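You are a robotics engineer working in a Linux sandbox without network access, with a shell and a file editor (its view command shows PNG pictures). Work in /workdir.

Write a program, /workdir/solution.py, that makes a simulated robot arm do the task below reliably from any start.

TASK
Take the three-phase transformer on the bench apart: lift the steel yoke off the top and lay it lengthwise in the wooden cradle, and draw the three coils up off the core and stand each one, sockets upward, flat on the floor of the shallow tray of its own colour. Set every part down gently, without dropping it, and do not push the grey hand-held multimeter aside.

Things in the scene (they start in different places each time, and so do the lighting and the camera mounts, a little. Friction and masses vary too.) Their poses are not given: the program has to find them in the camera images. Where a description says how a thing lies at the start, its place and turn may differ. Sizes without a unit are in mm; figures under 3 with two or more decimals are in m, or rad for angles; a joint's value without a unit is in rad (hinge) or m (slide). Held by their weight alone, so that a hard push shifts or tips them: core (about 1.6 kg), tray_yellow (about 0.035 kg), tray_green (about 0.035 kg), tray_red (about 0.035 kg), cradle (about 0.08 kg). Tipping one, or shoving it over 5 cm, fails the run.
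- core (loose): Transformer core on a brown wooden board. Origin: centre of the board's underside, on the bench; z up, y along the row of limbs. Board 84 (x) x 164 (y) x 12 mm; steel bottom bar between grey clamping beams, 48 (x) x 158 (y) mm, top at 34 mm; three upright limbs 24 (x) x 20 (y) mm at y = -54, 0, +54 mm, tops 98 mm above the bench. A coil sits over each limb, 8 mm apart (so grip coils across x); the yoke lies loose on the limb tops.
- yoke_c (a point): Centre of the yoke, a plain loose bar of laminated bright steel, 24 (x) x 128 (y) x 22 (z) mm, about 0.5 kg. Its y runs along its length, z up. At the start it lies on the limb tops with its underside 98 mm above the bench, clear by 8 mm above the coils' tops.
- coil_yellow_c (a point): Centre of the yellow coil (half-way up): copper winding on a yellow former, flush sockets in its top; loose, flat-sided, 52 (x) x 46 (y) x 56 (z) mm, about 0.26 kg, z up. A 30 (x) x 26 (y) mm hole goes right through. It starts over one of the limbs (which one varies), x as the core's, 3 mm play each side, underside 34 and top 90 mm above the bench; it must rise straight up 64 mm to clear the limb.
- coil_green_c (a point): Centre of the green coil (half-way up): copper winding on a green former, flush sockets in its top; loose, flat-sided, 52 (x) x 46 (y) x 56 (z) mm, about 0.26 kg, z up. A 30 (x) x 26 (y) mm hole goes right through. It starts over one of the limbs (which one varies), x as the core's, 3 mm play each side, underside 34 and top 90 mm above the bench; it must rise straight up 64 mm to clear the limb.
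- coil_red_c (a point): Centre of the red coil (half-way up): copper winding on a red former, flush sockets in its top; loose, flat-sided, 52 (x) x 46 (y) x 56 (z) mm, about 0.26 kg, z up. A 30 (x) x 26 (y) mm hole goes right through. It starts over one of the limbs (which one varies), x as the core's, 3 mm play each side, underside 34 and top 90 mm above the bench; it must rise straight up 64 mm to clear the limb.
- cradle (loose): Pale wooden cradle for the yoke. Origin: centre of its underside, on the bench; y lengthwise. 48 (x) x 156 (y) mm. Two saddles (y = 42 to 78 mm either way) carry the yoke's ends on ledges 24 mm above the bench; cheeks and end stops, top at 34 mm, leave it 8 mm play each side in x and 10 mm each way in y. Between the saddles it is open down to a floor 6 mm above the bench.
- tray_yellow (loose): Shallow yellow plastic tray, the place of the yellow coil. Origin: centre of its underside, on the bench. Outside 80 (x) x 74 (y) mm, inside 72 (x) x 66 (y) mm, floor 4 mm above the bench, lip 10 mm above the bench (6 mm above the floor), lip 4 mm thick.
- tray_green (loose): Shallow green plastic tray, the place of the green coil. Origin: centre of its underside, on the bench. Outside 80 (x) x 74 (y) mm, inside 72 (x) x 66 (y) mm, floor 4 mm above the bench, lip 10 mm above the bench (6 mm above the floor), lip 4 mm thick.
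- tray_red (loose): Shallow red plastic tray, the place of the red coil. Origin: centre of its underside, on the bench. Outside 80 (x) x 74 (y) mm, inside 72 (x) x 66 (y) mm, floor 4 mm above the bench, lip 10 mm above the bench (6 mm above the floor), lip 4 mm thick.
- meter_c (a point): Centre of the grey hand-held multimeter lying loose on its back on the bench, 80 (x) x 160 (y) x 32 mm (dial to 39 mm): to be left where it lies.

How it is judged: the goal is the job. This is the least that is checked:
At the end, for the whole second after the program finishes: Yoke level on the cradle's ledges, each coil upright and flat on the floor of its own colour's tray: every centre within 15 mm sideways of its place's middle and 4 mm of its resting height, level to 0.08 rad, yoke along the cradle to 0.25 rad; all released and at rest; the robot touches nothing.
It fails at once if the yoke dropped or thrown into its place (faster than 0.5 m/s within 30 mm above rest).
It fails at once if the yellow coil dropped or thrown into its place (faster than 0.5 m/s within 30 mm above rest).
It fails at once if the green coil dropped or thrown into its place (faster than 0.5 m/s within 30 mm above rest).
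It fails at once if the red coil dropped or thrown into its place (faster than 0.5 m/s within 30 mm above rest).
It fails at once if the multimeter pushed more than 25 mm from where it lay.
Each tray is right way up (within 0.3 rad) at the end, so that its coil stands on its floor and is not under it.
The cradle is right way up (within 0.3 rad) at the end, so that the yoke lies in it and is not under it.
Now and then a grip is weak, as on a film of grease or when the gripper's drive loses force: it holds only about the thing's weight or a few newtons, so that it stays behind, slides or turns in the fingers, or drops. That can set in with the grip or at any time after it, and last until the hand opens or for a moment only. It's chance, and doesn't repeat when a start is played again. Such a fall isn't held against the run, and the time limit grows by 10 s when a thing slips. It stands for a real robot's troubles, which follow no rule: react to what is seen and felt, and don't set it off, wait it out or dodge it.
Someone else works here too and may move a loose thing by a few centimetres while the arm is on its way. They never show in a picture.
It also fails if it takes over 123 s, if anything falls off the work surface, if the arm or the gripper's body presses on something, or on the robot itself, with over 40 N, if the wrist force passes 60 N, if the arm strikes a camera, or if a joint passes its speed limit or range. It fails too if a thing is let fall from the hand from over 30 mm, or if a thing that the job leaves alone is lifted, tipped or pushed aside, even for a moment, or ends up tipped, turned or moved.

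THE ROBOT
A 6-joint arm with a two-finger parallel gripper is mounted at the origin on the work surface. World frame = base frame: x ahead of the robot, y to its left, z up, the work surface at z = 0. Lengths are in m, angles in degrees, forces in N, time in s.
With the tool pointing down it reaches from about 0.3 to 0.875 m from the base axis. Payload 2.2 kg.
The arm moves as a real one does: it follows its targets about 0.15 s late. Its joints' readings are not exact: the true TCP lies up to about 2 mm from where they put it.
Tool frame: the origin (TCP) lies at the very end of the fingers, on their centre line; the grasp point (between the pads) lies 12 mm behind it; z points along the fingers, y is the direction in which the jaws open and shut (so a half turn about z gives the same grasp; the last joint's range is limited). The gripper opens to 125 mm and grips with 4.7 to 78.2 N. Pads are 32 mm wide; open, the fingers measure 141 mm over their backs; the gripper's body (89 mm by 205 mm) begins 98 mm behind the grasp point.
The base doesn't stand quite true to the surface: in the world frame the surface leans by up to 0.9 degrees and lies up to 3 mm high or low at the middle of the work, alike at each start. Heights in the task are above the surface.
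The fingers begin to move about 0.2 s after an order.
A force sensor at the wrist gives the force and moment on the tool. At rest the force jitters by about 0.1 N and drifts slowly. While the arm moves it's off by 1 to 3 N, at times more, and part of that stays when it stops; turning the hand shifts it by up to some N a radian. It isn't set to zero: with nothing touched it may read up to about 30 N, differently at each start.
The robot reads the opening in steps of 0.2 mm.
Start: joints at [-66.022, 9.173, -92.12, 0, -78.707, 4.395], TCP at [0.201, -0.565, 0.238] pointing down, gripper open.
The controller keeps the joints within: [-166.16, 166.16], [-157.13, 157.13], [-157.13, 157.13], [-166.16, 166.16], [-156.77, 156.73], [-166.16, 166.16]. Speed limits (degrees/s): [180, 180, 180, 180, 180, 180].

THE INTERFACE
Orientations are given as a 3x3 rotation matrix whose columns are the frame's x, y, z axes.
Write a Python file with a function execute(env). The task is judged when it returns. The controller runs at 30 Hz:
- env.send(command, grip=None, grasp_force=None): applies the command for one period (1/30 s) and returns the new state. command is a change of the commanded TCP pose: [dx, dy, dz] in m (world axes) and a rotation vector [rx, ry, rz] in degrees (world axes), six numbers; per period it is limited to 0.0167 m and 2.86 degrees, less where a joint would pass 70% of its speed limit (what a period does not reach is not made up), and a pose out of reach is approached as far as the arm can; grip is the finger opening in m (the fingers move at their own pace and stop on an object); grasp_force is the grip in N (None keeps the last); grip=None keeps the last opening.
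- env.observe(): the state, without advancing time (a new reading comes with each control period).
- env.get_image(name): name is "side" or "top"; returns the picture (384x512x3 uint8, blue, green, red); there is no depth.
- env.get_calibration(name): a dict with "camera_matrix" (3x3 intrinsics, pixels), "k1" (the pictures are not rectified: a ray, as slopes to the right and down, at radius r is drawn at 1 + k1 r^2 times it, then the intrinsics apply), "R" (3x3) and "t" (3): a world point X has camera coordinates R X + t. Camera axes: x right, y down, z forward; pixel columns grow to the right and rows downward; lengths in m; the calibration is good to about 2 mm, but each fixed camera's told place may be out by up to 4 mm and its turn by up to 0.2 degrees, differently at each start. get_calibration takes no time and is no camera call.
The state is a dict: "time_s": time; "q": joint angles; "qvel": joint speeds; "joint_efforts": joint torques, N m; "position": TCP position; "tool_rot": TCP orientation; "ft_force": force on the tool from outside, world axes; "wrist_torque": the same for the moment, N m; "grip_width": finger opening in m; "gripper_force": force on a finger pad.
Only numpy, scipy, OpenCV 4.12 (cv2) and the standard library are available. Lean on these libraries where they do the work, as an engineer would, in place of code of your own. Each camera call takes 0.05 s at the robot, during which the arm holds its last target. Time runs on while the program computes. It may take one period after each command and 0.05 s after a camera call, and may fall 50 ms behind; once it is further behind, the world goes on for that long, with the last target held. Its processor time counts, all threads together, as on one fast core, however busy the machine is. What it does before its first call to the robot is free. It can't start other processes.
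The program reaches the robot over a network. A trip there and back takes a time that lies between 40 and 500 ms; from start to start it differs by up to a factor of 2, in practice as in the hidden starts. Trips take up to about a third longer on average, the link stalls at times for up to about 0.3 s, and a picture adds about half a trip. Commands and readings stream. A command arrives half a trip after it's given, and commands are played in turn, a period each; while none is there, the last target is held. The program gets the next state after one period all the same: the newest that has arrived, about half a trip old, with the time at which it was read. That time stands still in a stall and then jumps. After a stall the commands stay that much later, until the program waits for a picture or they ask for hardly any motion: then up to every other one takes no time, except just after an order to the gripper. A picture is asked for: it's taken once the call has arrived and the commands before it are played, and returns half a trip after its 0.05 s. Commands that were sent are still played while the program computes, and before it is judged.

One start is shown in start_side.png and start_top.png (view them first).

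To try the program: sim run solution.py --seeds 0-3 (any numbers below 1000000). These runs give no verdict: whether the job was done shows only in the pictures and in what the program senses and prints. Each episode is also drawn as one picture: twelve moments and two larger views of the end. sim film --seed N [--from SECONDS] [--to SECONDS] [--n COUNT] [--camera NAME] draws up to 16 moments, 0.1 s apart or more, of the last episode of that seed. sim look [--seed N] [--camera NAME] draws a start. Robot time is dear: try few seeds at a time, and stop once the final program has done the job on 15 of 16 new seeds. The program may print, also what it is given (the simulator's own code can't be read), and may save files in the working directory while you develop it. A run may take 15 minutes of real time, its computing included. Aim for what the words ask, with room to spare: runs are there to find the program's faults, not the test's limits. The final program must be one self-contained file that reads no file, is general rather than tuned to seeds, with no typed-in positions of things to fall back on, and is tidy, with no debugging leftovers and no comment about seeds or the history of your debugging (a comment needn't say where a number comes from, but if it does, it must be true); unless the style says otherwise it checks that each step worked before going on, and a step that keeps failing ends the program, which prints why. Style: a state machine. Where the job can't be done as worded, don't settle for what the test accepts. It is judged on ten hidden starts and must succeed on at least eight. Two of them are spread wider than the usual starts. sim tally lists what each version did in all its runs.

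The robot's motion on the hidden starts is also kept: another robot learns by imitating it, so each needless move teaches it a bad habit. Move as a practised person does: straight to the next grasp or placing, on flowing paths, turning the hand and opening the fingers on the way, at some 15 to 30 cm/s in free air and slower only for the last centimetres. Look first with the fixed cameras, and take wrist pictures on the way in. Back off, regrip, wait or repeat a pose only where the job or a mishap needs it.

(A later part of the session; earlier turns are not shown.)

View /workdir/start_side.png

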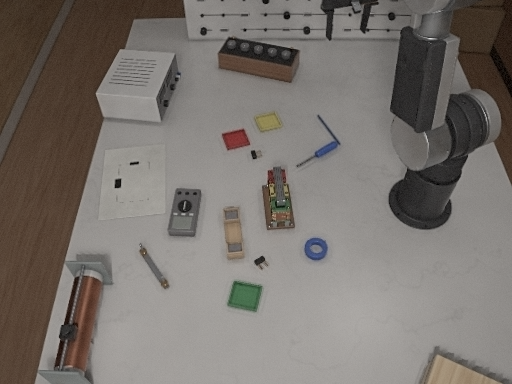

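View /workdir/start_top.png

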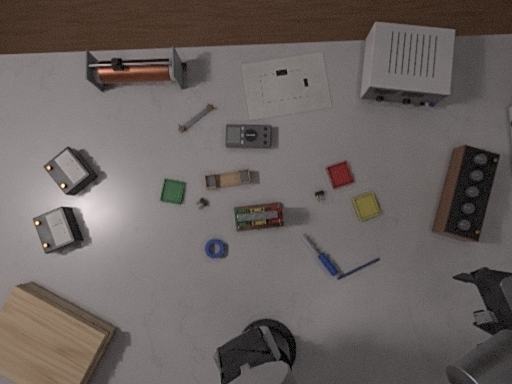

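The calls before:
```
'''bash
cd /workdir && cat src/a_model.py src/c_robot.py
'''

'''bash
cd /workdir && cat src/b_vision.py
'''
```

```text
"""Take a three-phase transformer apart: yoke into the cradle, each coil into its tray.

Things are found by drawing box models of them into the two camera pictures and fitting
the poses. A state machine then moves one part at a time: look, grasp, lift, carry, look,
set down by touch, release, and check in the next picture that the part is in its place.

All poses are in the bench frame (z = 0 on the bench), in metres and radians.
"""
import itertools

import cv2
import numpy as np
from scipy.optimize import least_squares
from scipy.spatial.transform import Rotation

cv2.setNumThreads(1)

MM = 1e-3
DT = 1 / 30
EX, EY, EZ = np.eye(3)
COLOURS = ("yellow", "green", "red")

# The bench in the robot's base frame, measured by touching it at five points.
BENCH_ORIGIN = np.array([0.0, 0.0, 2.6 * MM])
BENCH_AXES = Rotation.from_rotvec([0.0065, 0.0027, 0.0]).as_matrix()

LIMB_Y = (-54 * MM, 0.0, 54 * MM)
LIMB_TOP = 98 * MM
COIL_SEAT = 34 * MM
TRAY_FLOOR = 4 * MM
CRADLE_LEDGE = 24 * MM


class Failure(Exception):
    """The job cannot go on; the message says why."""


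def turn(rotvec):
    return cv2.Rodrigues(np.asarray(rotvec, float))[0]


def turn_between(a, b):
    """Rotation vector that takes orientation a to orientation b."""
    return Rotation.from_matrix(b @ a.T).as_rotvec()


def unit(v):
    return v / max(np.linalg.norm(v), 1e-9)


def heading(axis):
    return np.arctan2(axis[1], axis[0])


def angle(a, b):
    return np.arccos(np.clip(unit(a) @ unit(b), -1, 1))


# ---------------------------------------------------------------- models of the things

# Colours (blue, green, red) relative to the bench.
PAINT = {
    "red": (0.41, 0.40, 0.93), "green": (0.52, 0.76, 0.44), "yellow": (0.58, 0.97, 1.05),
    "wood": (0.68, 0.84, 0.99), "board": (0.42, 0.50, 0.63), "copper": (0.50, 0.66, 0.98),
    "steel": (0.72, 0.71, 0.71), "beam": (0.68, 0.68, 0.66), "felt": (0.58, 0.56, 0.55),
    "limb": (0.32, 0.31, 0.31), "finger": (0.28, 0.28, 0.28),
    "hole": (0.25, 0.28, 0.33), "socket": (0.15, 0.15, 0.15),
}
SOCKETS = list(itertools.product((-20.5, 20.5), (-14, 14)))     # on a coil's top, mm
CORNERS = np.array(list(itertools.product((-1, 1), repeat=3)))

LATTICE = np.array(list(itertools.product((-1, -0.5, 0, 0.5, 1), repeat=3)))


class Shape:
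    """Coloured rectangles that make up boxes and the marks on them; sizes given in mm."""

    def __init__(self):
        self.faces = []
        self.boxes = []

    def box(self, paint, centre, size):
        self.boxes.append((np.array(centre) * MM, np.array(size) * MM / 2))
        for axis, sign in itertools.product(range(3), (-1, 1)):
            self.mark(paint, axis, sign, (0, 0), np.delete(size, axis))
        return self

    def mark(self, paint, axis, sign, centre, size):
        """Add a rectangle on one side of the latest box."""
        middle, half = self.boxes[-1]
        flat = np.add(centre, np.multiply([(-1, -1), (1, -1), (1, 1), (-1, 1)], size) / 2) * MM
        quad = middle + np.insert(flat, axis, sign * half[axis], axis=1)
        self.faces.append((quad, sign * np.eye(3)[axis], (paint, axis), len(self.boxes) - 1))
        return self

    def finish(self):
        quads, normals, kinds, owners = zip(*self.faces)
        self.quads, self.normals, self.owners = np.array(quads), np.array(normals), np.array(owners)
        self.kinds = sorted(set(kinds))
        self.labels = np.array([self.kinds.index(k) for k in kinds])
        self.centres, self.halves = (np.array(a) for a in zip(*self.boxes))
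        low, high = self.quads.min((0, 1)), self.quads.max((0, 1))
        self.half = (high - low) / 2
        self.hull = (high + low) / 2 + CORNERS * self.half
        self.lattice = (high + low) / 2 + LATTICE * self.half
        return self


def core_shape():
    shape = Shape().box("board", (0, 0, 6), (84, 164, 12)).box("beam", (0, 0, 23), (48, 158, 22))
    shape.mark("limb", 2, 1, (0, 0), (24, 128))
    for y in LIMB_Y:
        shape.box("limb", (0, y / MM, 62), (24, 20, 56)).box("limb", (0, y / MM, 94), (24, 20, 8))
    return shape.finish()


def coil_shape(colour):
    shape = Shape().box(colour, (0, 0, 0), (52, 46, 56))
    for sign in (-1, 1):
        shape.mark("copper", 0, sign, (0, 0), (46, 46)).mark("copper", 1, sign, (0, 0), (52, 46))
        shape.mark("hole", 2, sign, (0, 0), (30, 26))
    for x, y in SOCKETS:
        shape.mark("socket", 2, 1, (x, y), (5, 5))
    return shape.finish()


def tray_shape(colour):
    shape = Shape().box(colour, (0, 0, 2), (80, 74, 4))
    for sign in (-1, 1):
        shape.box(colour, (38 * sign, 0, 7), (4, 74, 6)).box(colour, (0, 35 * sign, 7), (72, 4, 6))
    return shape.finish()


def cradle_shape():
    shape = Shape().box("wood", (0, 0, 3), (48, 156, 6))
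    for end in (-1, 1):
        shape.box("wood", (0, 60 * end, 15), (48, 36, 18)).mark("felt", 2, 1, (0, -2 * end), (40, 32))
        shape.box("wood", (0, 76 * end, 29), (48, 4, 10))
        for side in (-1, 1):
            shape.box("wood", (22 * side, 58 * end, 29), (4, 32, 10))
    return shape.finish()


SHAPES = {"core": core_shape(), "cradle": cradle_shape(),
          "yoke": Shape().box("steel", (0, 0, 0), (24, 128, 22)).finish(),
          "finger": Shape().box("finger", (0, 0, -5), (24, 7, 10))
                           .box("finger", (0, 0, -33), (32, 7, 46)).finish()}
SHAPES.update({f"{c} coil": coil_shape(c) for c in COLOURS})
SHAPES.update({f"{c} tray": tray_shape(c) for c in COLOURS})


class Thing:
    """A named shape at a pose. Poses are never changed in place."""

    def __init__(self, name, p, R):
        self.name, self.shape, self.p, self.R = name, SHAPES[name], np.asarray(p, float), R

    def point(self, local):
        return self.p + np.asarray(local) @ self.R.T

    def local(self, point):
        return (point - self.p) @ self.R

    def hull(self):
        return self.point(self.shape.hull)

    def bottom(self):
        return self.hull()[:, 2].min()

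    def top(self):
        return self.hull()[:, 2].max()

    def holds(self, points, margin):
        """Whether any of the points is inside one of the thing's boxes, grown by a margin."""
        gaps = np.abs(self.local(points)[:, None] - self.shape.centres) - self.shape.halves
        return bool((gaps.max(-1) < margin).any())

    def moved(self, shift, rotvec=(0, 0, 0), pivot=None):
        pivot = self.p if pivot is None else pivot
        R = turn(rotvec)
        return Thing(self.name, pivot + R @ (self.p - pivot) + shift, R @ self.R)


def moved(group, twist):
    """Move things as one body; the turn is about the origin of the first."""
    return [thing.moved(twist[:3], twist[3:], group[0].p) for thing in group]


def on_core(name, core, y=0.0):
    """A part where it sits in the assembled transformer."""
    seat = LIMB_TOP if name == "yoke" else COIL_SEAT
    return Thing(name, core.point([0, y, seat + SHAPES[name].half[2]]), core.R)


def fingers(tcp, tool, opening):
    return [Thing("finger", tcp + tool[:, 1] * side * (opening / 2 + 3.5 * MM), tool) for side in (-1, 1)]


# Centre and half size, in the tool frame, of the gripper's body and the bracket on it.
HAND_BLOCKS = [((0, 0, -0.155), (0.033, 0.103, 0.045)), ((-0.046, 0, -0.124), (0.014, 0.016, 0.028))]


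SHOULDER = np.array([0, 0, 0.347])
UPPER_ARM, FOREARM, HAND, WRIST_OFFSET = 0.404, 0.544, 0.401, 0.046


def elbow_and_wrist(q):
    base = turn(EZ * q[0])
    elbow = SHOULDER + base @ turn(EY * q[1]) @ EZ * UPPER_ARM
    return elbow, elbow + base @ turn(EY * (q[1] - q[2])) @ EZ * FOREARM


def joint_angles(tcp, tool):
    """Inverse kinematics, elbow up, good to about a degree."""
    wrist_axis = np.cross(EZ, unit(tcp * (1, 1, 0)))
    for _ in range(3):
        x, y, z = tcp - HAND * tool[:, 2] + WRIST_OFFSET * wrist_axis - SHOULDER
        cosine = (x * x + y * y + z * z - UPPER_ARM ** 2 - FOREARM ** 2) / (2 * UPPER_ARM * FOREARM)
        bend = np.arccos(np.clip(cosine, -1, 1))
        swing = np.arctan2(y, x)
        lean = np.arctan2(np.hypot(x, y), z) - np.arctan2(FOREARM * np.sin(bend), UPPER_ARM + FOREARM * cosine)
        forearm = turn(EZ * swing) @ turn(EY * (lean + bend))
        rest = forearm.T @ tool * (-1, -1, 1)
        roll = np.arctan2(rest[1, 2], rest[0, 2])
        wrist_axis = forearm @ turn(EZ * roll) @ EY
    return np.array([swing, lean, -bend, roll, -angle(rest[:, 2], EZ), np.arctan2(rest[2, 1], -rest[2, 0])])



# ---------------------------------------------------------------- motion

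# A hand pose is (x, y, z, yaw, tilt): tilt leans the fingers about the jaws' axis.
START_TCP = np.array([0.201, -0.565, 0.238])    # the robot's home position, base frame
JOINT_LOW = (-100, -90, -153, -150, -150, -162)  # degrees; short of the stops and of a stretched arm
JOINT_HIGH = (100, 90, -20, 150, -20, 162)
SPEED, CREEP, ACCELERATION, TURN_RATE = 0.30, 0.016, 1.0, np.radians(70)
PICTURE_AGE = 0.06      # how much older a picture is than the state that comes with it


def tool_rotation(pose):
    return turn(EZ * pose[3]) @ turn(EX * np.pi) @ turn(EY * pose[4])


def leaning(*poses):
    return any(abs(pose[4]) > 0.01 for pose in poses)


def raised(pose, z):
    return np.r_[pose[:2], z, pose[3:]]


def reachable(*poses):
    """Whether the arm can go straight from each hand pose to the next."""
    way = [poses[0]] + [pose for a, b in zip(poses, poses[1:]) for pose in np.linspace(a, b, 6)[1:]]
    q = np.degrees([joint_angles(pose[:3], tool_rotation(pose)) for pose in way])
    return bool((q > JOINT_LOW).all() and (q < JOINT_HIGH).all() and (np.abs(np.diff(q, axis=0)) < 90).all())


def trajectory(poses, speeds, rounding=0.03, end_speed=0.0):
    """Poses, a period apart, along straight legs with rounded corners and a speed limit each."""
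    poses = np.array(poses, float)
    weight = np.r_[1, 1, 1, [SPEED / TURN_RATE] * 2]
    lengths = np.linalg.norm(np.diff(poses * weight, axis=0), axis=1)
    keep = lengths > 0.2 * MM
    if not keep.any():
        return poses[-1:]
    poses, speeds, lengths = poses[np.r_[True, keep]], np.array(speeds)[keep], lengths[keep]
    room = lengths / 2
    room[[0, -1]] = lengths[[0, -1]] * 0.999
    cuts = np.r_[0, np.minimum(rounding, np.minimum(room[:-1], room[1:])), 0]
    ways = np.diff(poses, axis=0) / lengths[:, None]
    points, limits = [], []
    u = np.linspace(0, 1, 24, endpoint=False)[:, None]
    for i, way in enumerate(ways):
        a, b = poses[i] + way * cuts[i], poses[i + 1] - way * cuts[i + 1]
        points.append(a + (b - a) * u)
        limits += [speeds[i]] * len(u)
        if i + 1 < len(ways):
            c = poses[i + 1] + ways[i + 1] * cuts[i + 1]
            points.append((1 - u) ** 2 * b + 2 * u * (1 - u) * poses[i + 1] + u ** 2 * c)
            bend = np.linalg.norm(ways[i + 1][:3] - way[:3]) + 1e-6
            limits += [min(speeds[i], speeds[i + 1], np.sqrt(2 * ACCELERATION * cuts[i + 1] / bend))] * len(u)
    points = np.vstack(points + [poses[-1:]])
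    moves = np.diff(points * weight, axis=0)
    steps = np.maximum(np.linalg.norm(moves[:, :3], axis=1), np.linalg.norm(moves[:, 3:], axis=1)) + 1e-9
    v = np.r_[0, limits[1:], end_speed]
    for i in range(len(steps)):
        v[i + 1] = min(v[i + 1], np.sqrt(v[i] ** 2 + 2 * ACCELERATION * steps[i]))
    for i in reversed(range(len(steps))):
        v[i] = min(v[i], np.sqrt(v[i + 1] ** 2 + 2 * ACCELERATION * steps[i]))
    times = np.r_[0, np.cumsum(2 * steps / (v[:-1] + v[1:]))]
    count = int(np.ceil(times[-1] / DT))
    ticks = np.arange(-1, count + 3) * times[-1] / count
    path = np.array([np.interp(ticks, times, column) for column in points.T]).T
    return (path[:-2] + 2 * path[1:-1] + path[2:])[1:] / 4


class Robot:
    """The arm, in the frame that the cameras agree on."""

    def __init__(self, env):
        self.env = env
        self.offset = np.zeros(3)   # where the cameras see the hand, less where the joints put it
        self.droop = np.zeros(3)    # following error that is still to be worked off
        self.time = -1.0
        self.opening = self.squeeze = None
        self.read(env.observe())
        self.pose = np.r_[(START_TCP - BENCH_ORIGIN) @ BENCH_AXES, heading(self.tool[:, 0]), 0.0]
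        self.target = START_TCP, tool_rotation(self.pose)
        self.unloaded = self.force

    def read(self, state):
        self.fresh = state["time_s"] > self.time
        self.time, self.q, self.width = state["time_s"], np.radians(state["q"]), state["grip_width"]
        self.tcp = (state["position"] - BENCH_ORIGIN) @ BENCH_AXES + self.offset
        self.tool = BENCH_AXES.T @ state["tool_rot"]
        self.force = np.array(state["ft_force"])
        self.pad_force = state["gripper_force"]

    def load(self):
        return self.force - self.unloaded

    def picture(self, name):
        """Return a picture and where the TCP was when it was taken."""
        then, there = self.time, self.tcp
        image = self.env.get_image(name)
        self.read(self.env.observe())
        share = min(PICTURE_AGE / max(self.time - then, DT), 1) ** 1.5     # the arm is braking
        return image, self.tcp + (there - self.tcp) * share

    def shift_frame(self, change):
        self.offset = self.offset + change
        self.tcp = self.tcp + change
        self.pose = self.pose + np.r_[change, 0, 0]

    def step(self, pose=None):
        self.pose = self.pose if pose is None else pose
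        p, R = self.target[0] + 0.05 * self.droop, self.target[1]
        self.droop = 0.95 * self.droop
        move = BENCH_ORIGIN + BENCH_AXES @ (self.pose[:3] - self.offset) - p
        spin = turn_between(R, BENCH_AXES @ tool_rotation(self.pose))
        move = unit(move) * min(np.linalg.norm(move), 0.016)
        spin = unit(spin) * min(np.linalg.norm(spin), np.radians(2.8))
        self.target = p + move, turn(spin) @ R
        self.read(self.env.send(np.r_[move, np.degrees(spin)], self.opening, self.squeeze))

    def wait(self, seconds, until=lambda: False):
        for _ in range(round(seconds / DT)):
            self.step()
            if until():
                return True
        return False

    def catch_up(self):
        """Make up for motion that the controller has left out at a joint's speed limit."""
        def behind():
            return (np.linalg.norm((self.tcp - self.pose[:3]) * (1, 1, 0.3)) > 6 * MM
                    or np.linalg.norm(turn_between(self.tool, tool_rotation(self.pose))) > 0.04)

        for _ in range(3):
            if not behind() or self.wait(0.5, lambda: not behind()):
                return
            self.target = BENCH_ORIGIN + BENCH_AXES @ (self.tcp - self.offset), BENCH_AXES @ self.tool
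            self.wait(0.5)
        raise Failure("the arm does not get to where it is sent")

    def move(self, poses, speeds, trouble=lambda: None, **shape):
        """Follow a path until trouble() names an event, which is returned."""
        path = trajectory([self.pose, *poses], speeds, **shape)
        for i, pose in enumerate(path):
            self.step(pose)
            event = trouble()
            if event == "bump":
                self.yield_to_contact()
            elif event:
                for at in i + np.cumsum(np.linspace(1, 0, 8)[1:-1]):
                    self.step(np.array([np.interp(at, range(len(path)), column) for column in path.T]))
            if event:
                return event
        return None

    def yield_to_contact(self):
        """Take the target back to where the hand has been stopped."""
        self.step(np.r_[self.tcp, self.pose[3:]])

    def creep_down(self, expected, lowest, press):
        """Sink slowly until something pushes back with the given force; True if it does."""
        stale = at_end = 0
        while at_end < 10 and stale < 60:
            if self.load()[2] > press:
                self.step(raised(self.pose, max(self.pose[2], self.tcp[2] - MM)))
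                return True
            if self.tcp[2] < lowest + MM:
                break
            stale = 0 if self.fresh else stale + 1
            at_end += self.fresh and self.pose[2] < lowest
            speed = CREEP if self.pose[2] > expected - MM else CREEP / 2
            self.step(raised(self.pose, max(self.pose[2] - speed * DT * (stale < 2), lowest - MM)))
        return False
```

```text

# ---------------------------------------------------------------- cameras and pose fitting

# Blue, green, red -> brightness and two colour differences, which shadows leave at zero.
TO_FEATURES = np.array([[0.114, 0.587, 0.299], [0.0, -1.0, 1.0], [-1.155, 0.577, 0.577]], np.float32)
NOISE = np.array([0.14, 0.035, 0.035], np.float32)
BLUR = (0.45, 1.3)      # pixels, in brightness and in colour
STIFFNESS = np.array([1.0, 4.0, 4.0])   # hold of the expected colours on the fitted ones, in pixels
PICTURE = (384, 512)
FINE = 4                # models are drawn this many times finer than the picture
SLIDE = np.array([[2 * MM, 0, 0, 0, 0, 0], [0, 2 * MM, 0, 0, 0, 0], [0, 0, 0, 0, 0, 0.045]])
FREE = np.diag([2 * MM] * 3 + [0.07] * 3)


class Camera:
    def __init__(self, calibration):
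        self.K = np.array(calibration["camera_matrix"], float)
        self.k1 = calibration["k1"]
        R, t = np.array(calibration["R"]), np.array(calibration["t"])
        self.R = R @ BENCH_AXES
        self.eye = (-R.T @ t - BENCH_ORIGIN) @ BENCH_AXES
        self.bench = None       # picture of the bare bench
        self.first = None       # features of the first picture, the modelled things blanked out
        self.boost = 1.3        # factor that brings the colours to the strength of PAINT

    def project(self, points, shift=0.0, rotvec=None):
        R = self.R if rotvec is None else turn(rotvec) @ self.R
        c = (points - self.eye - shift) @ R.T
        xy = c[..., :2] / np.maximum(c[..., 2:], 0.05)
        r2 = np.minimum((xy * xy).sum(-1, keepdims=True), 1.0)
        return xy * (1 + self.k1 * r2) * self.K[0, 0] + self.K[:2, 2]

    def at_height(self, pixel, z):
        xy = cv2.undistortPoints(np.reshape(pixel, (1, 1, 2)).astype(float), self.K,
                                 np.array([self.k1, 0, 0, 0])).ravel()
        ray = self.R.T @ [*xy, 1]
        return self.eye + ray * (z - self.eye[2]) / ray[2]

    def pixels_per_metre(self, point):
        return self.K[0, 0] / max((self.R @ (point - self.eye))[2], 0.05)

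    def hide(self, mask, points):
        hull = cv2.convexHull(np.rint(self.project(points)).astype(np.int32))
        cv2.fillConvexPoly(mask, hull, 0)

    def past_arm(self, q, tcp, tool):
        """Mask of what the arm and the gripper's body leave in sight."""
        mask = np.ones(PICTURE, np.float32)
        ring = np.array([(np.cos(a), np.sin(a), 0) for a in np.arange(12) * np.pi / 6]) @ self.R
        elbow, wrist = elbow_and_wrist(q)
        side = turn(EZ * q[0]) @ EY
        links = [(SHOULDER, np.zeros(3), 0.11), (SHOULDER + 0.1 * side, elbow + 0.1 * side, 0.1),
                 (elbow - 0.02 * side, elbow + 0.15 * side, 0.1), (elbow, wrist, 0.056),
                 (wrist + 0.03 * side, wrist - 0.06 * side, 0.062),
                 (tcp - 0.42 * tool[:, 2], tcp - 0.2 * tool[:, 2], 0.052)]
        for a, b, radius in links:
            self.hide(mask, np.vstack([a + ring * radius, b + ring * radius]))
        for centre, half in HAND_BLOCKS:
            self.hide(mask, tcp + (centre + CORNERS * half) @ tool.T)
        return mask


def bare_bench(image):
    """Smooth picture of the bench without the things on it."""
    small = cv2.resize(image, (128, 96), interpolation=cv2.INTER_AREA).astype(np.float32)
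    usual = np.median(small[25:75, 30:100], axis=(0, 1))
    features = cv2.transform(small, TO_FEATURES / usual)
    bare = (np.hypot(features[..., 1], features[..., 2]) < 0.06) & (np.abs(features[..., 0] - 1.1) < 0.35)
    weight = bare[..., None].repeat(3, 2).astype(np.float32)
    smooth = ((cv2.GaussianBlur(small * weight, (0, 0), 6) + 0.01 * usual)
              / (cv2.GaussianBlur(weight, (0, 0), 6) + 0.01))
    return cv2.resize(smooth, PICTURE[::-1])


class View:
    """One picture, as features relative to the bare bench, and a mask of what is in sight."""

    def __init__(self, camera, features, visible):
        self.camera, self.features, self.visible = camera, features, visible

    @classmethod
    def of(cls, camera, image, visible):
        if camera.bench is None:
            camera.bench = bare_bench(image)
        relative = image / camera.bench
        middle = np.s_[100:300:5, 120:400:5]
        gain = np.median(relative[middle][visible[middle] > 0], axis=0)
        matrix = TO_FEATURES / gain * np.array([[1], [camera.boost], [camera.boost]])
        return cls(camera, cv2.transform(relative, matrix), visible)

    def match_colours(self, trays):
        """Set the camera's colour strength from the floors of the empty trays."""
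        ratios = []
        for tray in trays:
            seen = self.crop(self.window(tray.p, 4))[0].mean((0, 1))[1:]
            expected = palette([tray])[-1, 1:]
            ratios.append(expected @ expected / max(seen @ expected, 1e-3))
        ratio = np.clip(np.median(ratios), 0.5, 1.5)
        self.camera.boost *= ratio
        self.features[..., 1:] *= ratio

    def without(self, outlines):
        visible = self.visible.copy()
        for points in outlines:
            self.camera.hide(visible, points)
        return View(self.camera, self.features, visible)

    def in_sight(self, group):
        return self.share_seen(np.vstack([thing.point(thing.shape.lattice) for thing in group]))

    def share_seen(self, points):
        pixels = np.rint(self.camera.project(points)).astype(int)
        inside = ((pixels >= 0) & (pixels < PICTURE[::-1])).all(1)
        return self.visible[pixels[inside, 1], pixels[inside, 0]].sum() / len(points)

    def window(self, points, margin):
        pixels = self.camera.project(points).reshape(-1, 2)
        size = np.array(PICTURE[::-1])
        low = np.clip(np.floor(pixels.min(0) - margin), 0, size - 8).astype(int)
        high = np.clip(np.ceil(pixels.max(0) + margin), low + 8, size).astype(int)
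        return low, high

    def crop(self, window):
        low, high = window
        cut = np.s_[low[1]:high[1], low[0]:high[0]]
        return self.features[cut], self.visible[cut]

    def touching(self, things, window):
        spans = [self.window(thing.hull(), 1) for thing in things]
        return [thing for thing, (low, high) in zip(things, spans)
                if (low < window[1]).all() and (high > window[0]).all()]


def draw(camera, things, window, fine=FINE):
    """Label picture of things: 0 for the bench, then one label per paint and facing."""
    low, high = window
    picture = np.zeros((high - low)[::-1] * fine, np.uint8)
    faces, first = [], 1
    for thing in things:
        shape = thing.shape
        quads = thing.point(shape.quads)
        facing = ((camera.eye - quads[:, 0]) * (shape.normals @ thing.R.T)).sum(1) > 0
        centres = thing.point(shape.centres)
        height = centres[:, 2] + 0.15 * (shape.halves @ np.abs(thing.R[2]))
        order = height - 0.02 * np.linalg.norm(centres - camera.eye, axis=1)
        pixels = ((camera.project(quads[facing]) - low + 0.5) * fine - 0.5) * 16
        faces += zip(order[shape.owners[facing]], np.rint(pixels).astype(np.int32),
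                     (shape.labels[facing] + first).tolist())
        first += len(shape.kinds)
    for _, quad, label in sorted(faces, key=lambda face: face[0]):
        cv2.fillConvexPoly(picture, quad, label, shift=4)
    return picture


def palette(things):
    """Expected features of each label of draw()."""
    colours = [(1, 1, 1)] + [np.multiply(PAINT[paint], 0.85 + 0.15 * abs(thing.R[2, axis]))
                             for thing in things for paint, axis in thing.shape.kinds]
    return (np.array(colours) @ TO_FEATURES.T).astype(np.float32)


def shade(labels, colours, fine=FINE):
    """The features that the camera would give for a label picture."""
    table = np.zeros((256, 1, 3), np.float32)
    table[:len(colours), 0] = colours
    sharp = cv2.resize(cv2.LUT(cv2.merge([labels] * 3), table), None, fx=1 / fine, fy=1 / fine,
                       interpolation=cv2.INTER_AREA)
    picture = cv2.GaussianBlur(sharp, (7, 7), BLUR[1])
    picture[..., 0] = cv2.GaussianBlur(sharp[..., 0], (3, 3), BLUR[0])
    return picture


def outline(labels, things, margin, fine=FINE):
    """Mask of where the first things of a label picture show, grown by a margin."""
    last = sum(len(thing.shape.kinds) for thing in things)
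    own = cv2.inRange(labels[fine // 2::fine, fine // 2::fine], 1, last)
    disc = cv2.getStructuringElement(cv2.MORPH_ELLIPSE, (2 * margin + 1,) * 2)
    return (cv2.dilate(own, disc) > 0).astype(np.float32)


class Patch:
    """The piece of a view around a group of things, compared with a drawing of them."""

    def __init__(self, view, group, others, margin=7):
        self.camera = view.camera
        self.window = view.window(np.array([thing.hull() for thing in group]), margin)
        self.seen, self.visible = view.crop(self.window)
        self.others = view.touching(others, self.window)
        self.expected = self.colours = palette(group + self.others)
        self.robust = np.ones_like(self.seen)

    def labels(self, group):
        return draw(self.camera, group + self.others, self.window)

    def picture(self, group):
        return shade(self.labels(group), self.colours)

    def compare(self, group):
        """Fit the colours of the faces; return the drawing and the weight of each pixel."""
        labels = self.labels(group)
        self.mask = outline(labels, group, 3) * self.visible
        (h, w), n = self.mask.shape, len(self.colours)
        cell = np.add.outer(np.arange(h * FINE) // FINE * w, np.arange(w * FINE) // FINE)
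        cover = np.bincount((cell * n + labels).ravel(), minlength=h * w * n) / FINE ** 2
        cover = cover.astype(np.float32).reshape(h, w, n)
        covers = cover, cv2.GaussianBlur(cover, (7, 7), BLUR[1])
        self.colours = self.expected.copy()
        used = self.mask > 0
        for channel, stiffness in enumerate(STIFFNESS):
            A = covers[channel > 0][used]
            Aw = A.T * self.robust[used][:, channel]
            error = self.seen[used][:, channel] - A @ self.expected[:, channel]
            self.colours[:, channel] += np.linalg.solve(Aw @ A + stiffness * np.eye(n), Aw @ error)
        picture = shade(labels, self.colours)
        self.robust = 1 / (1 + ((self.seen - picture) / NOISE / 1.5) ** 2)
        return picture, np.sqrt(self.robust) * self.mask[..., None] / NOISE

    def misfit(self, group):
        """Robust error over the whole patch, in which shadows beside the group count little."""
        self.robust = np.ones_like(self.seen)
        self.compare(group)
        self.compare(group)
        own = np.s_[1:1 + sum(len(thing.shape.kinds) for thing in group)]
        colours = self.expected.copy()
        colours[own] += (self.colours - self.expected)[own] * (1, 0.5, 0.5)
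        labels = self.labels(group)
        error = (self.seen - shade(labels, colours)) / NOISE / 1.5
        error[(outline(labels, group, 0) == 0) & (error[..., 0] < 0), 0] *= 0.35
        return (np.log1p(error ** 2).sum(-1) * self.visible).sum()


def fit(views, group, others, moves=SLIDE, rounds=4, pull=0.05):
    """Gauss-Newton fit of a rigid group along the given moves, pulled back to its start."""
    patches = [Patch(view, group, others) for view in views]
    total = np.zeros(len(moves))
    for _ in range(rounds):
        H, g = pull * np.eye(len(moves)), -pull * total
        nudged = [moved(group, move) for move in moves]
        for patch in patches:
            picture, weight = patch.compare(group)
            J = np.array([((patch.picture(n) - picture) * weight).ravel() for n in nudged])
            H += J @ J.T
            g += J @ ((patch.seen - picture) * weight).ravel()
        step = np.clip(1.3 * np.linalg.solve(H, g), -2.5, 2.5)
        total += step
        group = moved(group, step @ moves)
        if np.abs(step).max() < 0.2:
            break
    return group


def search(view, groups, others, window):
    """Slide each candidate group over a window of the picture; return the best and its score.

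    The score is the squared correlation of the colours in and around the group: at best 1.
    """
    camera = view.camera
    seen, visible = view.crop(window)
    others = view.touching(others, window)
    visible = visible * (1 - outline(draw(camera, others, window, 2), others, 2, 2))
    rest = seen[..., 1:] * visible[..., None]
    strength = (rest ** 2).sum(-1)
    best = (-np.inf, None)
    for group in groups:
        own = view.window(np.array([thing.hull() for thing in group]), 5)
        if (own[1] - own[0] > window[1] - window[0]).any():
            continue
        labels = draw(camera, group, own, 2)
        colour = np.ascontiguousarray(shade(labels, palette(group), 2)[..., 1:])
        energy = (colour ** 2).sum(-1)
        match = cv2.matchTemplate(rest, colour, cv2.TM_CCORR)
        present = cv2.matchTemplate(strength, outline(labels, group, 5, 2), cv2.TM_CCORR)
        shown = np.maximum(cv2.matchTemplate(visible, energy, cv2.TM_CCORR), 0.2 * energy.sum())
        likeness = np.maximum(match, 0) ** 2 / (shown * np.maximum(present, 0.25 * shown) + 1e-9)
        _, score, _, where = cv2.minMaxLoc(likeness * (shown / energy.sum()) ** 0.3)
        if score > best[0]:
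            middle = np.mean([thing.hull() for thing in group], (0, 1))
            pixel = camera.project(middle) + window[0] + where - own[0]
            shift = camera.at_height(pixel, middle[2]) - middle
            best = (score, moved(group, np.r_[shift, 0, 0, 0]))
    return best


def around(view, group, radius):
    """Window that holds the group when it is up to radius away."""
    margin = radius * view.camera.pixels_per_metre(group[0].p) + 6
    return view.window(np.array([thing.hull() for thing in group]), margin)


def turned(group, degrees):
    return [moved(group, np.r_[0, 0, 0, EZ * np.radians(a)]) for a in degrees]


def transformer(p, yaw, order):
    core = Thing("core", p, turn(EZ * yaw))
    coils = [on_core(f"{colour} coil", core, y) for colour, y in zip(order, LIMB_Y)]
    return [core, on_core("yoke", core)] + coils


def survey(top, side):
    """Find every thing in the first pair of pictures; return them by name."""
    reach = np.array([(0.15, -0.62, 0), (0.15, 0.62, 0), (0.9, -0.62, 0), (0.9, 0.62, 0)])
    window = top.window(reach, 0)
    middle = top.camera.at_height(top.camera.K[:2, 2], 0)
    found = []

    def take(name, groups, where, least=0.0):
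        score, group = search(top, groups, found, where)
        if score < least:
            raise Failure(f"the {name} is not in the picture")
        return group

    for colour in ("red", "green", "yellow"):
        name = f"{colour} tray"
        tray = take(name, turned([Thing(name, middle, np.eye(3))], (0, 45)), window)
        tray = take(name, turned(tray, range(0, 90, 15)), around(top, tray, 0.015), 0.7)
        found += tray
    top.match_colours(found)
    side.match_colours(found)

    # The core is the place where all three coil colours are close together.
    seen = top.crop(window)[0] - shade(draw(top.camera, found, window, 2), palette(found), 2)
    hue = np.degrees(np.arctan2(seen[..., 2], seen[..., 1]))
    strength = np.clip(np.hypot(seen[..., 1], seen[..., 2]) - 0.08, 0, 0.15)
    near = [cv2.GaussianBlur(strength * (np.abs(hue - h) < spread), (0, 0), 10)
            for h, spread in ((30, 12), (80, 15), (155, 25))]
    spot = top.camera.at_height(window[0] + cv2.minMaxLoc(np.prod(near, 0))[3], LIMB_TOP) * (1, 1, 0)
    guesses = [transformer(spot, yaw, np.roll(COLOURS, k))
               for yaw in np.radians(range(0, 360, 20)) for k in range(3)]
    core = take("transformer", guesses, around(top, guesses[0], 0.07))
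    guesses = [transformer(core[0].p, heading(core[0].R[:, 0]) + yaw, order)
               for yaw in np.radians((-7, 0, 7)) for order in itertools.permutations(COLOURS)]
    found += take("transformer", guesses, around(top, core, 0.015), 0.55)

    guesses = turned([Thing("cradle", middle, np.eye(3))], range(0, 180, 15))
    cradle = take("cradle", guesses, window)
    found += take("cradle", turned(cradle, (-8, -4, 0, 4, 8)), around(top, cradle, 0.015), 0.65)

    things = {thing.name: thing for thing in found}
    groups = [[f"{c} tray"] for c in COLOURS] + [["cradle"], ["core", "yoke"] + [f"{c} coil" for c in COLOURS]]
    sightings = []
    for names in groups:
        group, others = split(things, names)
        by_top = fit([top], group, others)
        by_side = fit([side], by_top, others, rounds=5)
        if "tray" in names[0]:
            by_top, by_side = min(
                zip(turned(by_top, (0, 90)), turned(by_side, (0, 90))),
                key=lambda pair: sum(Patch(view, seen, others).misfit(other) for view, seen, other
                                     in zip((top, side), (by_top, by_side), pair)))
        sightings.append((by_top, by_side))
        things.update(zip(names, by_top))

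    for (by_top, by_side), place in zip(sightings, reconcile((top.camera, side.camera), sightings)):
        twist = np.r_[place - by_top[0].p, turn_between(by_top[0].R, by_side[0].R) / 2]
        things.update((thing.name, thing) for thing in moved(by_top, twist))
    for view in top, side:
        clear = view.without([thing.hull() for thing in things.values()]).visible
        view.camera.first = np.where(clear[..., None] > 0, view.features, np.float32(9))
    return things


def split(things, names):
    return [things[n] for n in names], [thing for n, thing in things.items() if n not in names]


def reconcile(cameras, sightings):
    """Correct the cameras' mounts until they agree on the things; return the things' places."""
    heights = np.array([np.mean([thing.hull() for thing in seen[0]], (0, 1)) * EZ for seen in sightings])
    places = np.array([[group[0].p for group in seen] for seen in sightings])
    pixels = [camera.project(places[:, k] + heights) for k, camera in enumerate(cameras)]
    spread = np.r_[[2.5 * MM] * 3, [0.0018] * 3]

    def unpack(x):
        return x[:12].reshape(2, 6) * spread, places.mean(1) + np.insert(x[12:].reshape(-1, 2), 2, 0, 1) * MM

    def errors(x):
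        mounts, points = unpack(x)
        misses = [camera.project(points + heights, mount[:3], mount[3:]) - seen
                  for camera, mount, seen in zip(cameras, mounts, pixels)]
        return np.r_[np.ravel(misses) / 0.2, x[:12]]

    mounts, points = unpack(least_squares(errors, np.zeros(12 + 2 * len(places)), loss="soft_l1",
                                          f_scale=2.0, max_nfev=8).x)
    for camera, mount in zip(cameras, mounts):
        camera.eye, camera.R = camera.eye + mount[:3], turn(mount[3:]) @ camera.R
    return points


def track(views, group, others, radius=0.08, sweep=24):
    """Find a group again at or near its last place; None if it is not there."""
    view = max(views, key=lambda v: v.in_sight(group))
    window = around(view, group, radius)
    score, near = search(view, [group], others, window)
    if score < 0.6 or np.linalg.norm(near[0].p - group[0].p) > 6 * MM:
        score, near = max((search(v, turned(group, range(-sweep, sweep + 1, 8)), others, around(v, group, radius))
                           for v in views), key=lambda result: result[0])
        near = fit(views, near, others, rounds=8)
    else:
        near = fit(views, group, others, rounds=6)
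    score = max(search(v, [near], others, around(v, near, 0))[0] for v in views)
    log("      track", near[0].name, round(score, 2), round(max(v.in_sight(near) for v in views), 2))
    return near if score > 0.5 else None


def stands_out(views, part, others):
    """How much better the pictures fit with the part drawn than without, per pixel of it."""
    gain = area = 0.0
    for view in views:
        patch = Patch(view, [part], others)
        gain -= patch.misfit([part])
        area += patch.mask.sum()
        gain += patch.misfit([part.moved(view.camera.R[0])])     # moved out of the patch
    return gain / max(area, 1)


def floor_under(part, others):
    """Height of the highest known surface that could be carrying the middle of a flat part."""
    points = part.point(part.shape.lattice * 0.8)
    floor = 0.0
    for thing in others:
        shape = thing.shape
        over = (np.abs(thing.local(points)[:, None] - shape.centres) < shape.halves)[..., :2].all(-1)
        tops = thing.point(shape.centres + shape.halves * EZ)[:, 2]
        for height in tops[tops < part.bottom() + 8 * MM]:
            carried = points[over[:, np.isclose(tops, height)].any(1)]
            if len(carried) and np.linalg.norm((carried.mean(0) - part.p)[:2]) < 0.3 * part.shape.half.max():
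                floor = max(floor, height)
    return floor


def locate(views, home, others, centre, radius):
    """Find a part that may lie any way up, or at home; return it and how clearly it shows.

    Each orientation is tried over a grid of places, scoring what is new in both pictures.
    """
    name = home.name
    if name == "yoke":
        tilts, yaws = [EX * a for a in (0, -20, 20, -45, 45)], range(0, 180, 8)
    else:
        tilts, yaws = [EY * a for a in (0, 30, 60, 90)], range(0, 180, 15)
    span = np.arange(-radius, radius, 4 * MM)
    lowest = SHAPES[name].half.min()
    grid = np.stack(np.meshgrid(centre[0] + span, centre[1] + span, lowest + np.arange(15) * 7 * MM),
                    -1).reshape(-1, 3)
    scale = np.array([1.0, 2.0, 2.0], np.float32)
    strict = np.array([0.5, 0.6, 0.6], np.float32)     # brightness varies more than colour
    maps = []
    for view in views:
        window = view.window(grid[::97], 40)
        seen, visible = view.crop(window)
        light = cv2.medianBlur(cv2.convertScaleAbs(seen[..., 0], alpha=128), 61) / np.float32(128)
        seen = seen / np.maximum(light, 0.6)[..., None]
        drawn = shade(draw(view.camera, others, window, 2), palette(others), 2)
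        first = View(view.camera, view.camera.first, visible).crop(window)[0]
        known = [drawn, first] if name == "yoke" else [drawn, first, palette([])[0]]
        news = np.min([(((seen - old) * scale) ** 2).sum(-1) for old in known], axis=0)
        seen = seen * scale
        layers = np.dstack([seen, np.ones_like(visible)]) * visible[..., None]
        pixels = np.rint(view.camera.project(grid) - window[0]).astype(int)
        maps.append((layers, (news - seen ** 2 @ strict) * visible, pixels))

    trials = []
    for tilt, yaw in itertools.product(tilts, np.radians(yaws)):
        part = Thing(name, np.r_[centre[:2], 0.04], turn(EZ * yaw) @ turn(np.radians(tilt)))
        total = np.where(grid[:, 2] < part.p[2] - part.bottom() - 8 * MM, -np.inf, 0)
        for view, (layers, base, pixels) in zip(views, maps):
            own = view.window(part.hull(), 1)
            labels = draw(view.camera, [part], own, 2)
            mask = outline(labels, [part], 0, 2)
            colour = shade(labels, palette([part]), 2) * scale * mask[..., None]
            template = np.dstack([2 * colour * strict, -(colour ** 2 @ strict)])
            score = cv2.matchTemplate(layers, template, cv2.TM_CCORR) + cv2.matchTemplate(base, mask, cv2.TM_CCORR)
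            x, y = (pixels - np.rint(view.camera.project(part.p) - own[0]).astype(int)).T
            total += score[np.clip(y, 0, score.shape[0] - 1), np.clip(x, 0, score.shape[1] - 1)]
        trials.append((total.max(), Thing(name, grid[total.argmax()], part.R)))
    trials.sort(key=lambda trial: -trial[0])
    score, best = trials[0]

    guesses = [part for _, part in trials[:3]] + [home] * int(np.linalg.norm(home.p - best.p) < 0.05)
    return settle(views, guesses, others), score


def settle(views, guesses, others):
    """Fit a part from rough guesses, preferring poses in which it rests flat on something."""
    name = guesses[0].name
    patches = [Patch(view, guesses[:1], others, margin=16) for view in views]

    def error(part):
        return sum(patch.misfit([part]) for patch in patches)

    def best_fit(starts, moves):
        return min((fit(views, [start], others, moves, rounds=8)[0] for start in starts), key=error)

    def along(part):
        """The bar's ends are easily confused with their shadows, so try it at several places."""
        return [part.moved(part.R[:, 1] * d) for d in ((-0.024, -0.012, 0, 0.012, 0.024) if name == "yoke" else (0,))]

    def lowered(part):
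        return part.moved(EZ * (floor_under(part, others) - part.bottom()))

    free = best_fit(along(best_fit(guesses, FREE)), FREE)
    axis = np.abs(free.R[2]).argmax()
    up = free.R[:, axis] * np.sign(free.R[2, axis])
    level = free.moved(0, unit(np.cross(up, EZ)) * angle(up, EZ))
    starts = along(level) + [home for home in guesses[3:] if axis == 2 or name == "yoke"]
    if name != "yoke":
        starts.append(Thing(name, level.p, level.R @ turn(EZ * np.pi / 2)))
    flat = best_fit(map(lowered, starts), SLIDE)
    area = sum(patch.mask.sum() for patch in patches)
    part = flat if error(flat) < error(free) + 0.15 * area else free
    if name == "yoke":
        # The bar looks alike on all four sides: call its upper side the top.
        across = unit(np.cross(part.R[:, 1], EZ))
        return Thing(name, part.p, np.c_[across, part.R[:, 1], np.cross(across, part.R[:, 1])])
    return part


def flipped(coil):
    return Thing(coil.name, coil.p, coil.R @ turn(EX * np.pi))


def socket_contrast(views, coil, others):
    """Above 0 if the coil's top shows dark sockets, below if it is plain, 0 if it is not seen."""
    total = 0.0
    for view in views:
        facing = unit(view.camera.eye - coil.p) @ coil.R[:, 2]
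        if facing < 0.3:
            continue
        seen, = fit([view], [coil], others)
        jitter = np.array(list(itertools.product((-2.5, 0, 2.5), (-2.5, 0, 2.5), [0]))) * MM
        sockets = np.array([(x, y, 28) for x, y in SOCKETS]) * MM
        points = np.array([sockets, sockets * (1, 0.15, 1)])[:, :, None] + jitter
        pixels = view.camera.project(seen.point(points)).reshape(8, -1, 2).astype(np.float32)
        light, visible = (cv2.remap(layer, pixels, None, cv2.INTER_LINEAR).reshape(2, 4, -1)
                          for layer in (np.ascontiguousarray(view.features[..., 0]), view.visible))
        contrast = 1 - np.median(light[0].min(1)) / np.median(light[1].min(1))
        total += (contrast - 0.07) * facing * visible.min()
    return total
```

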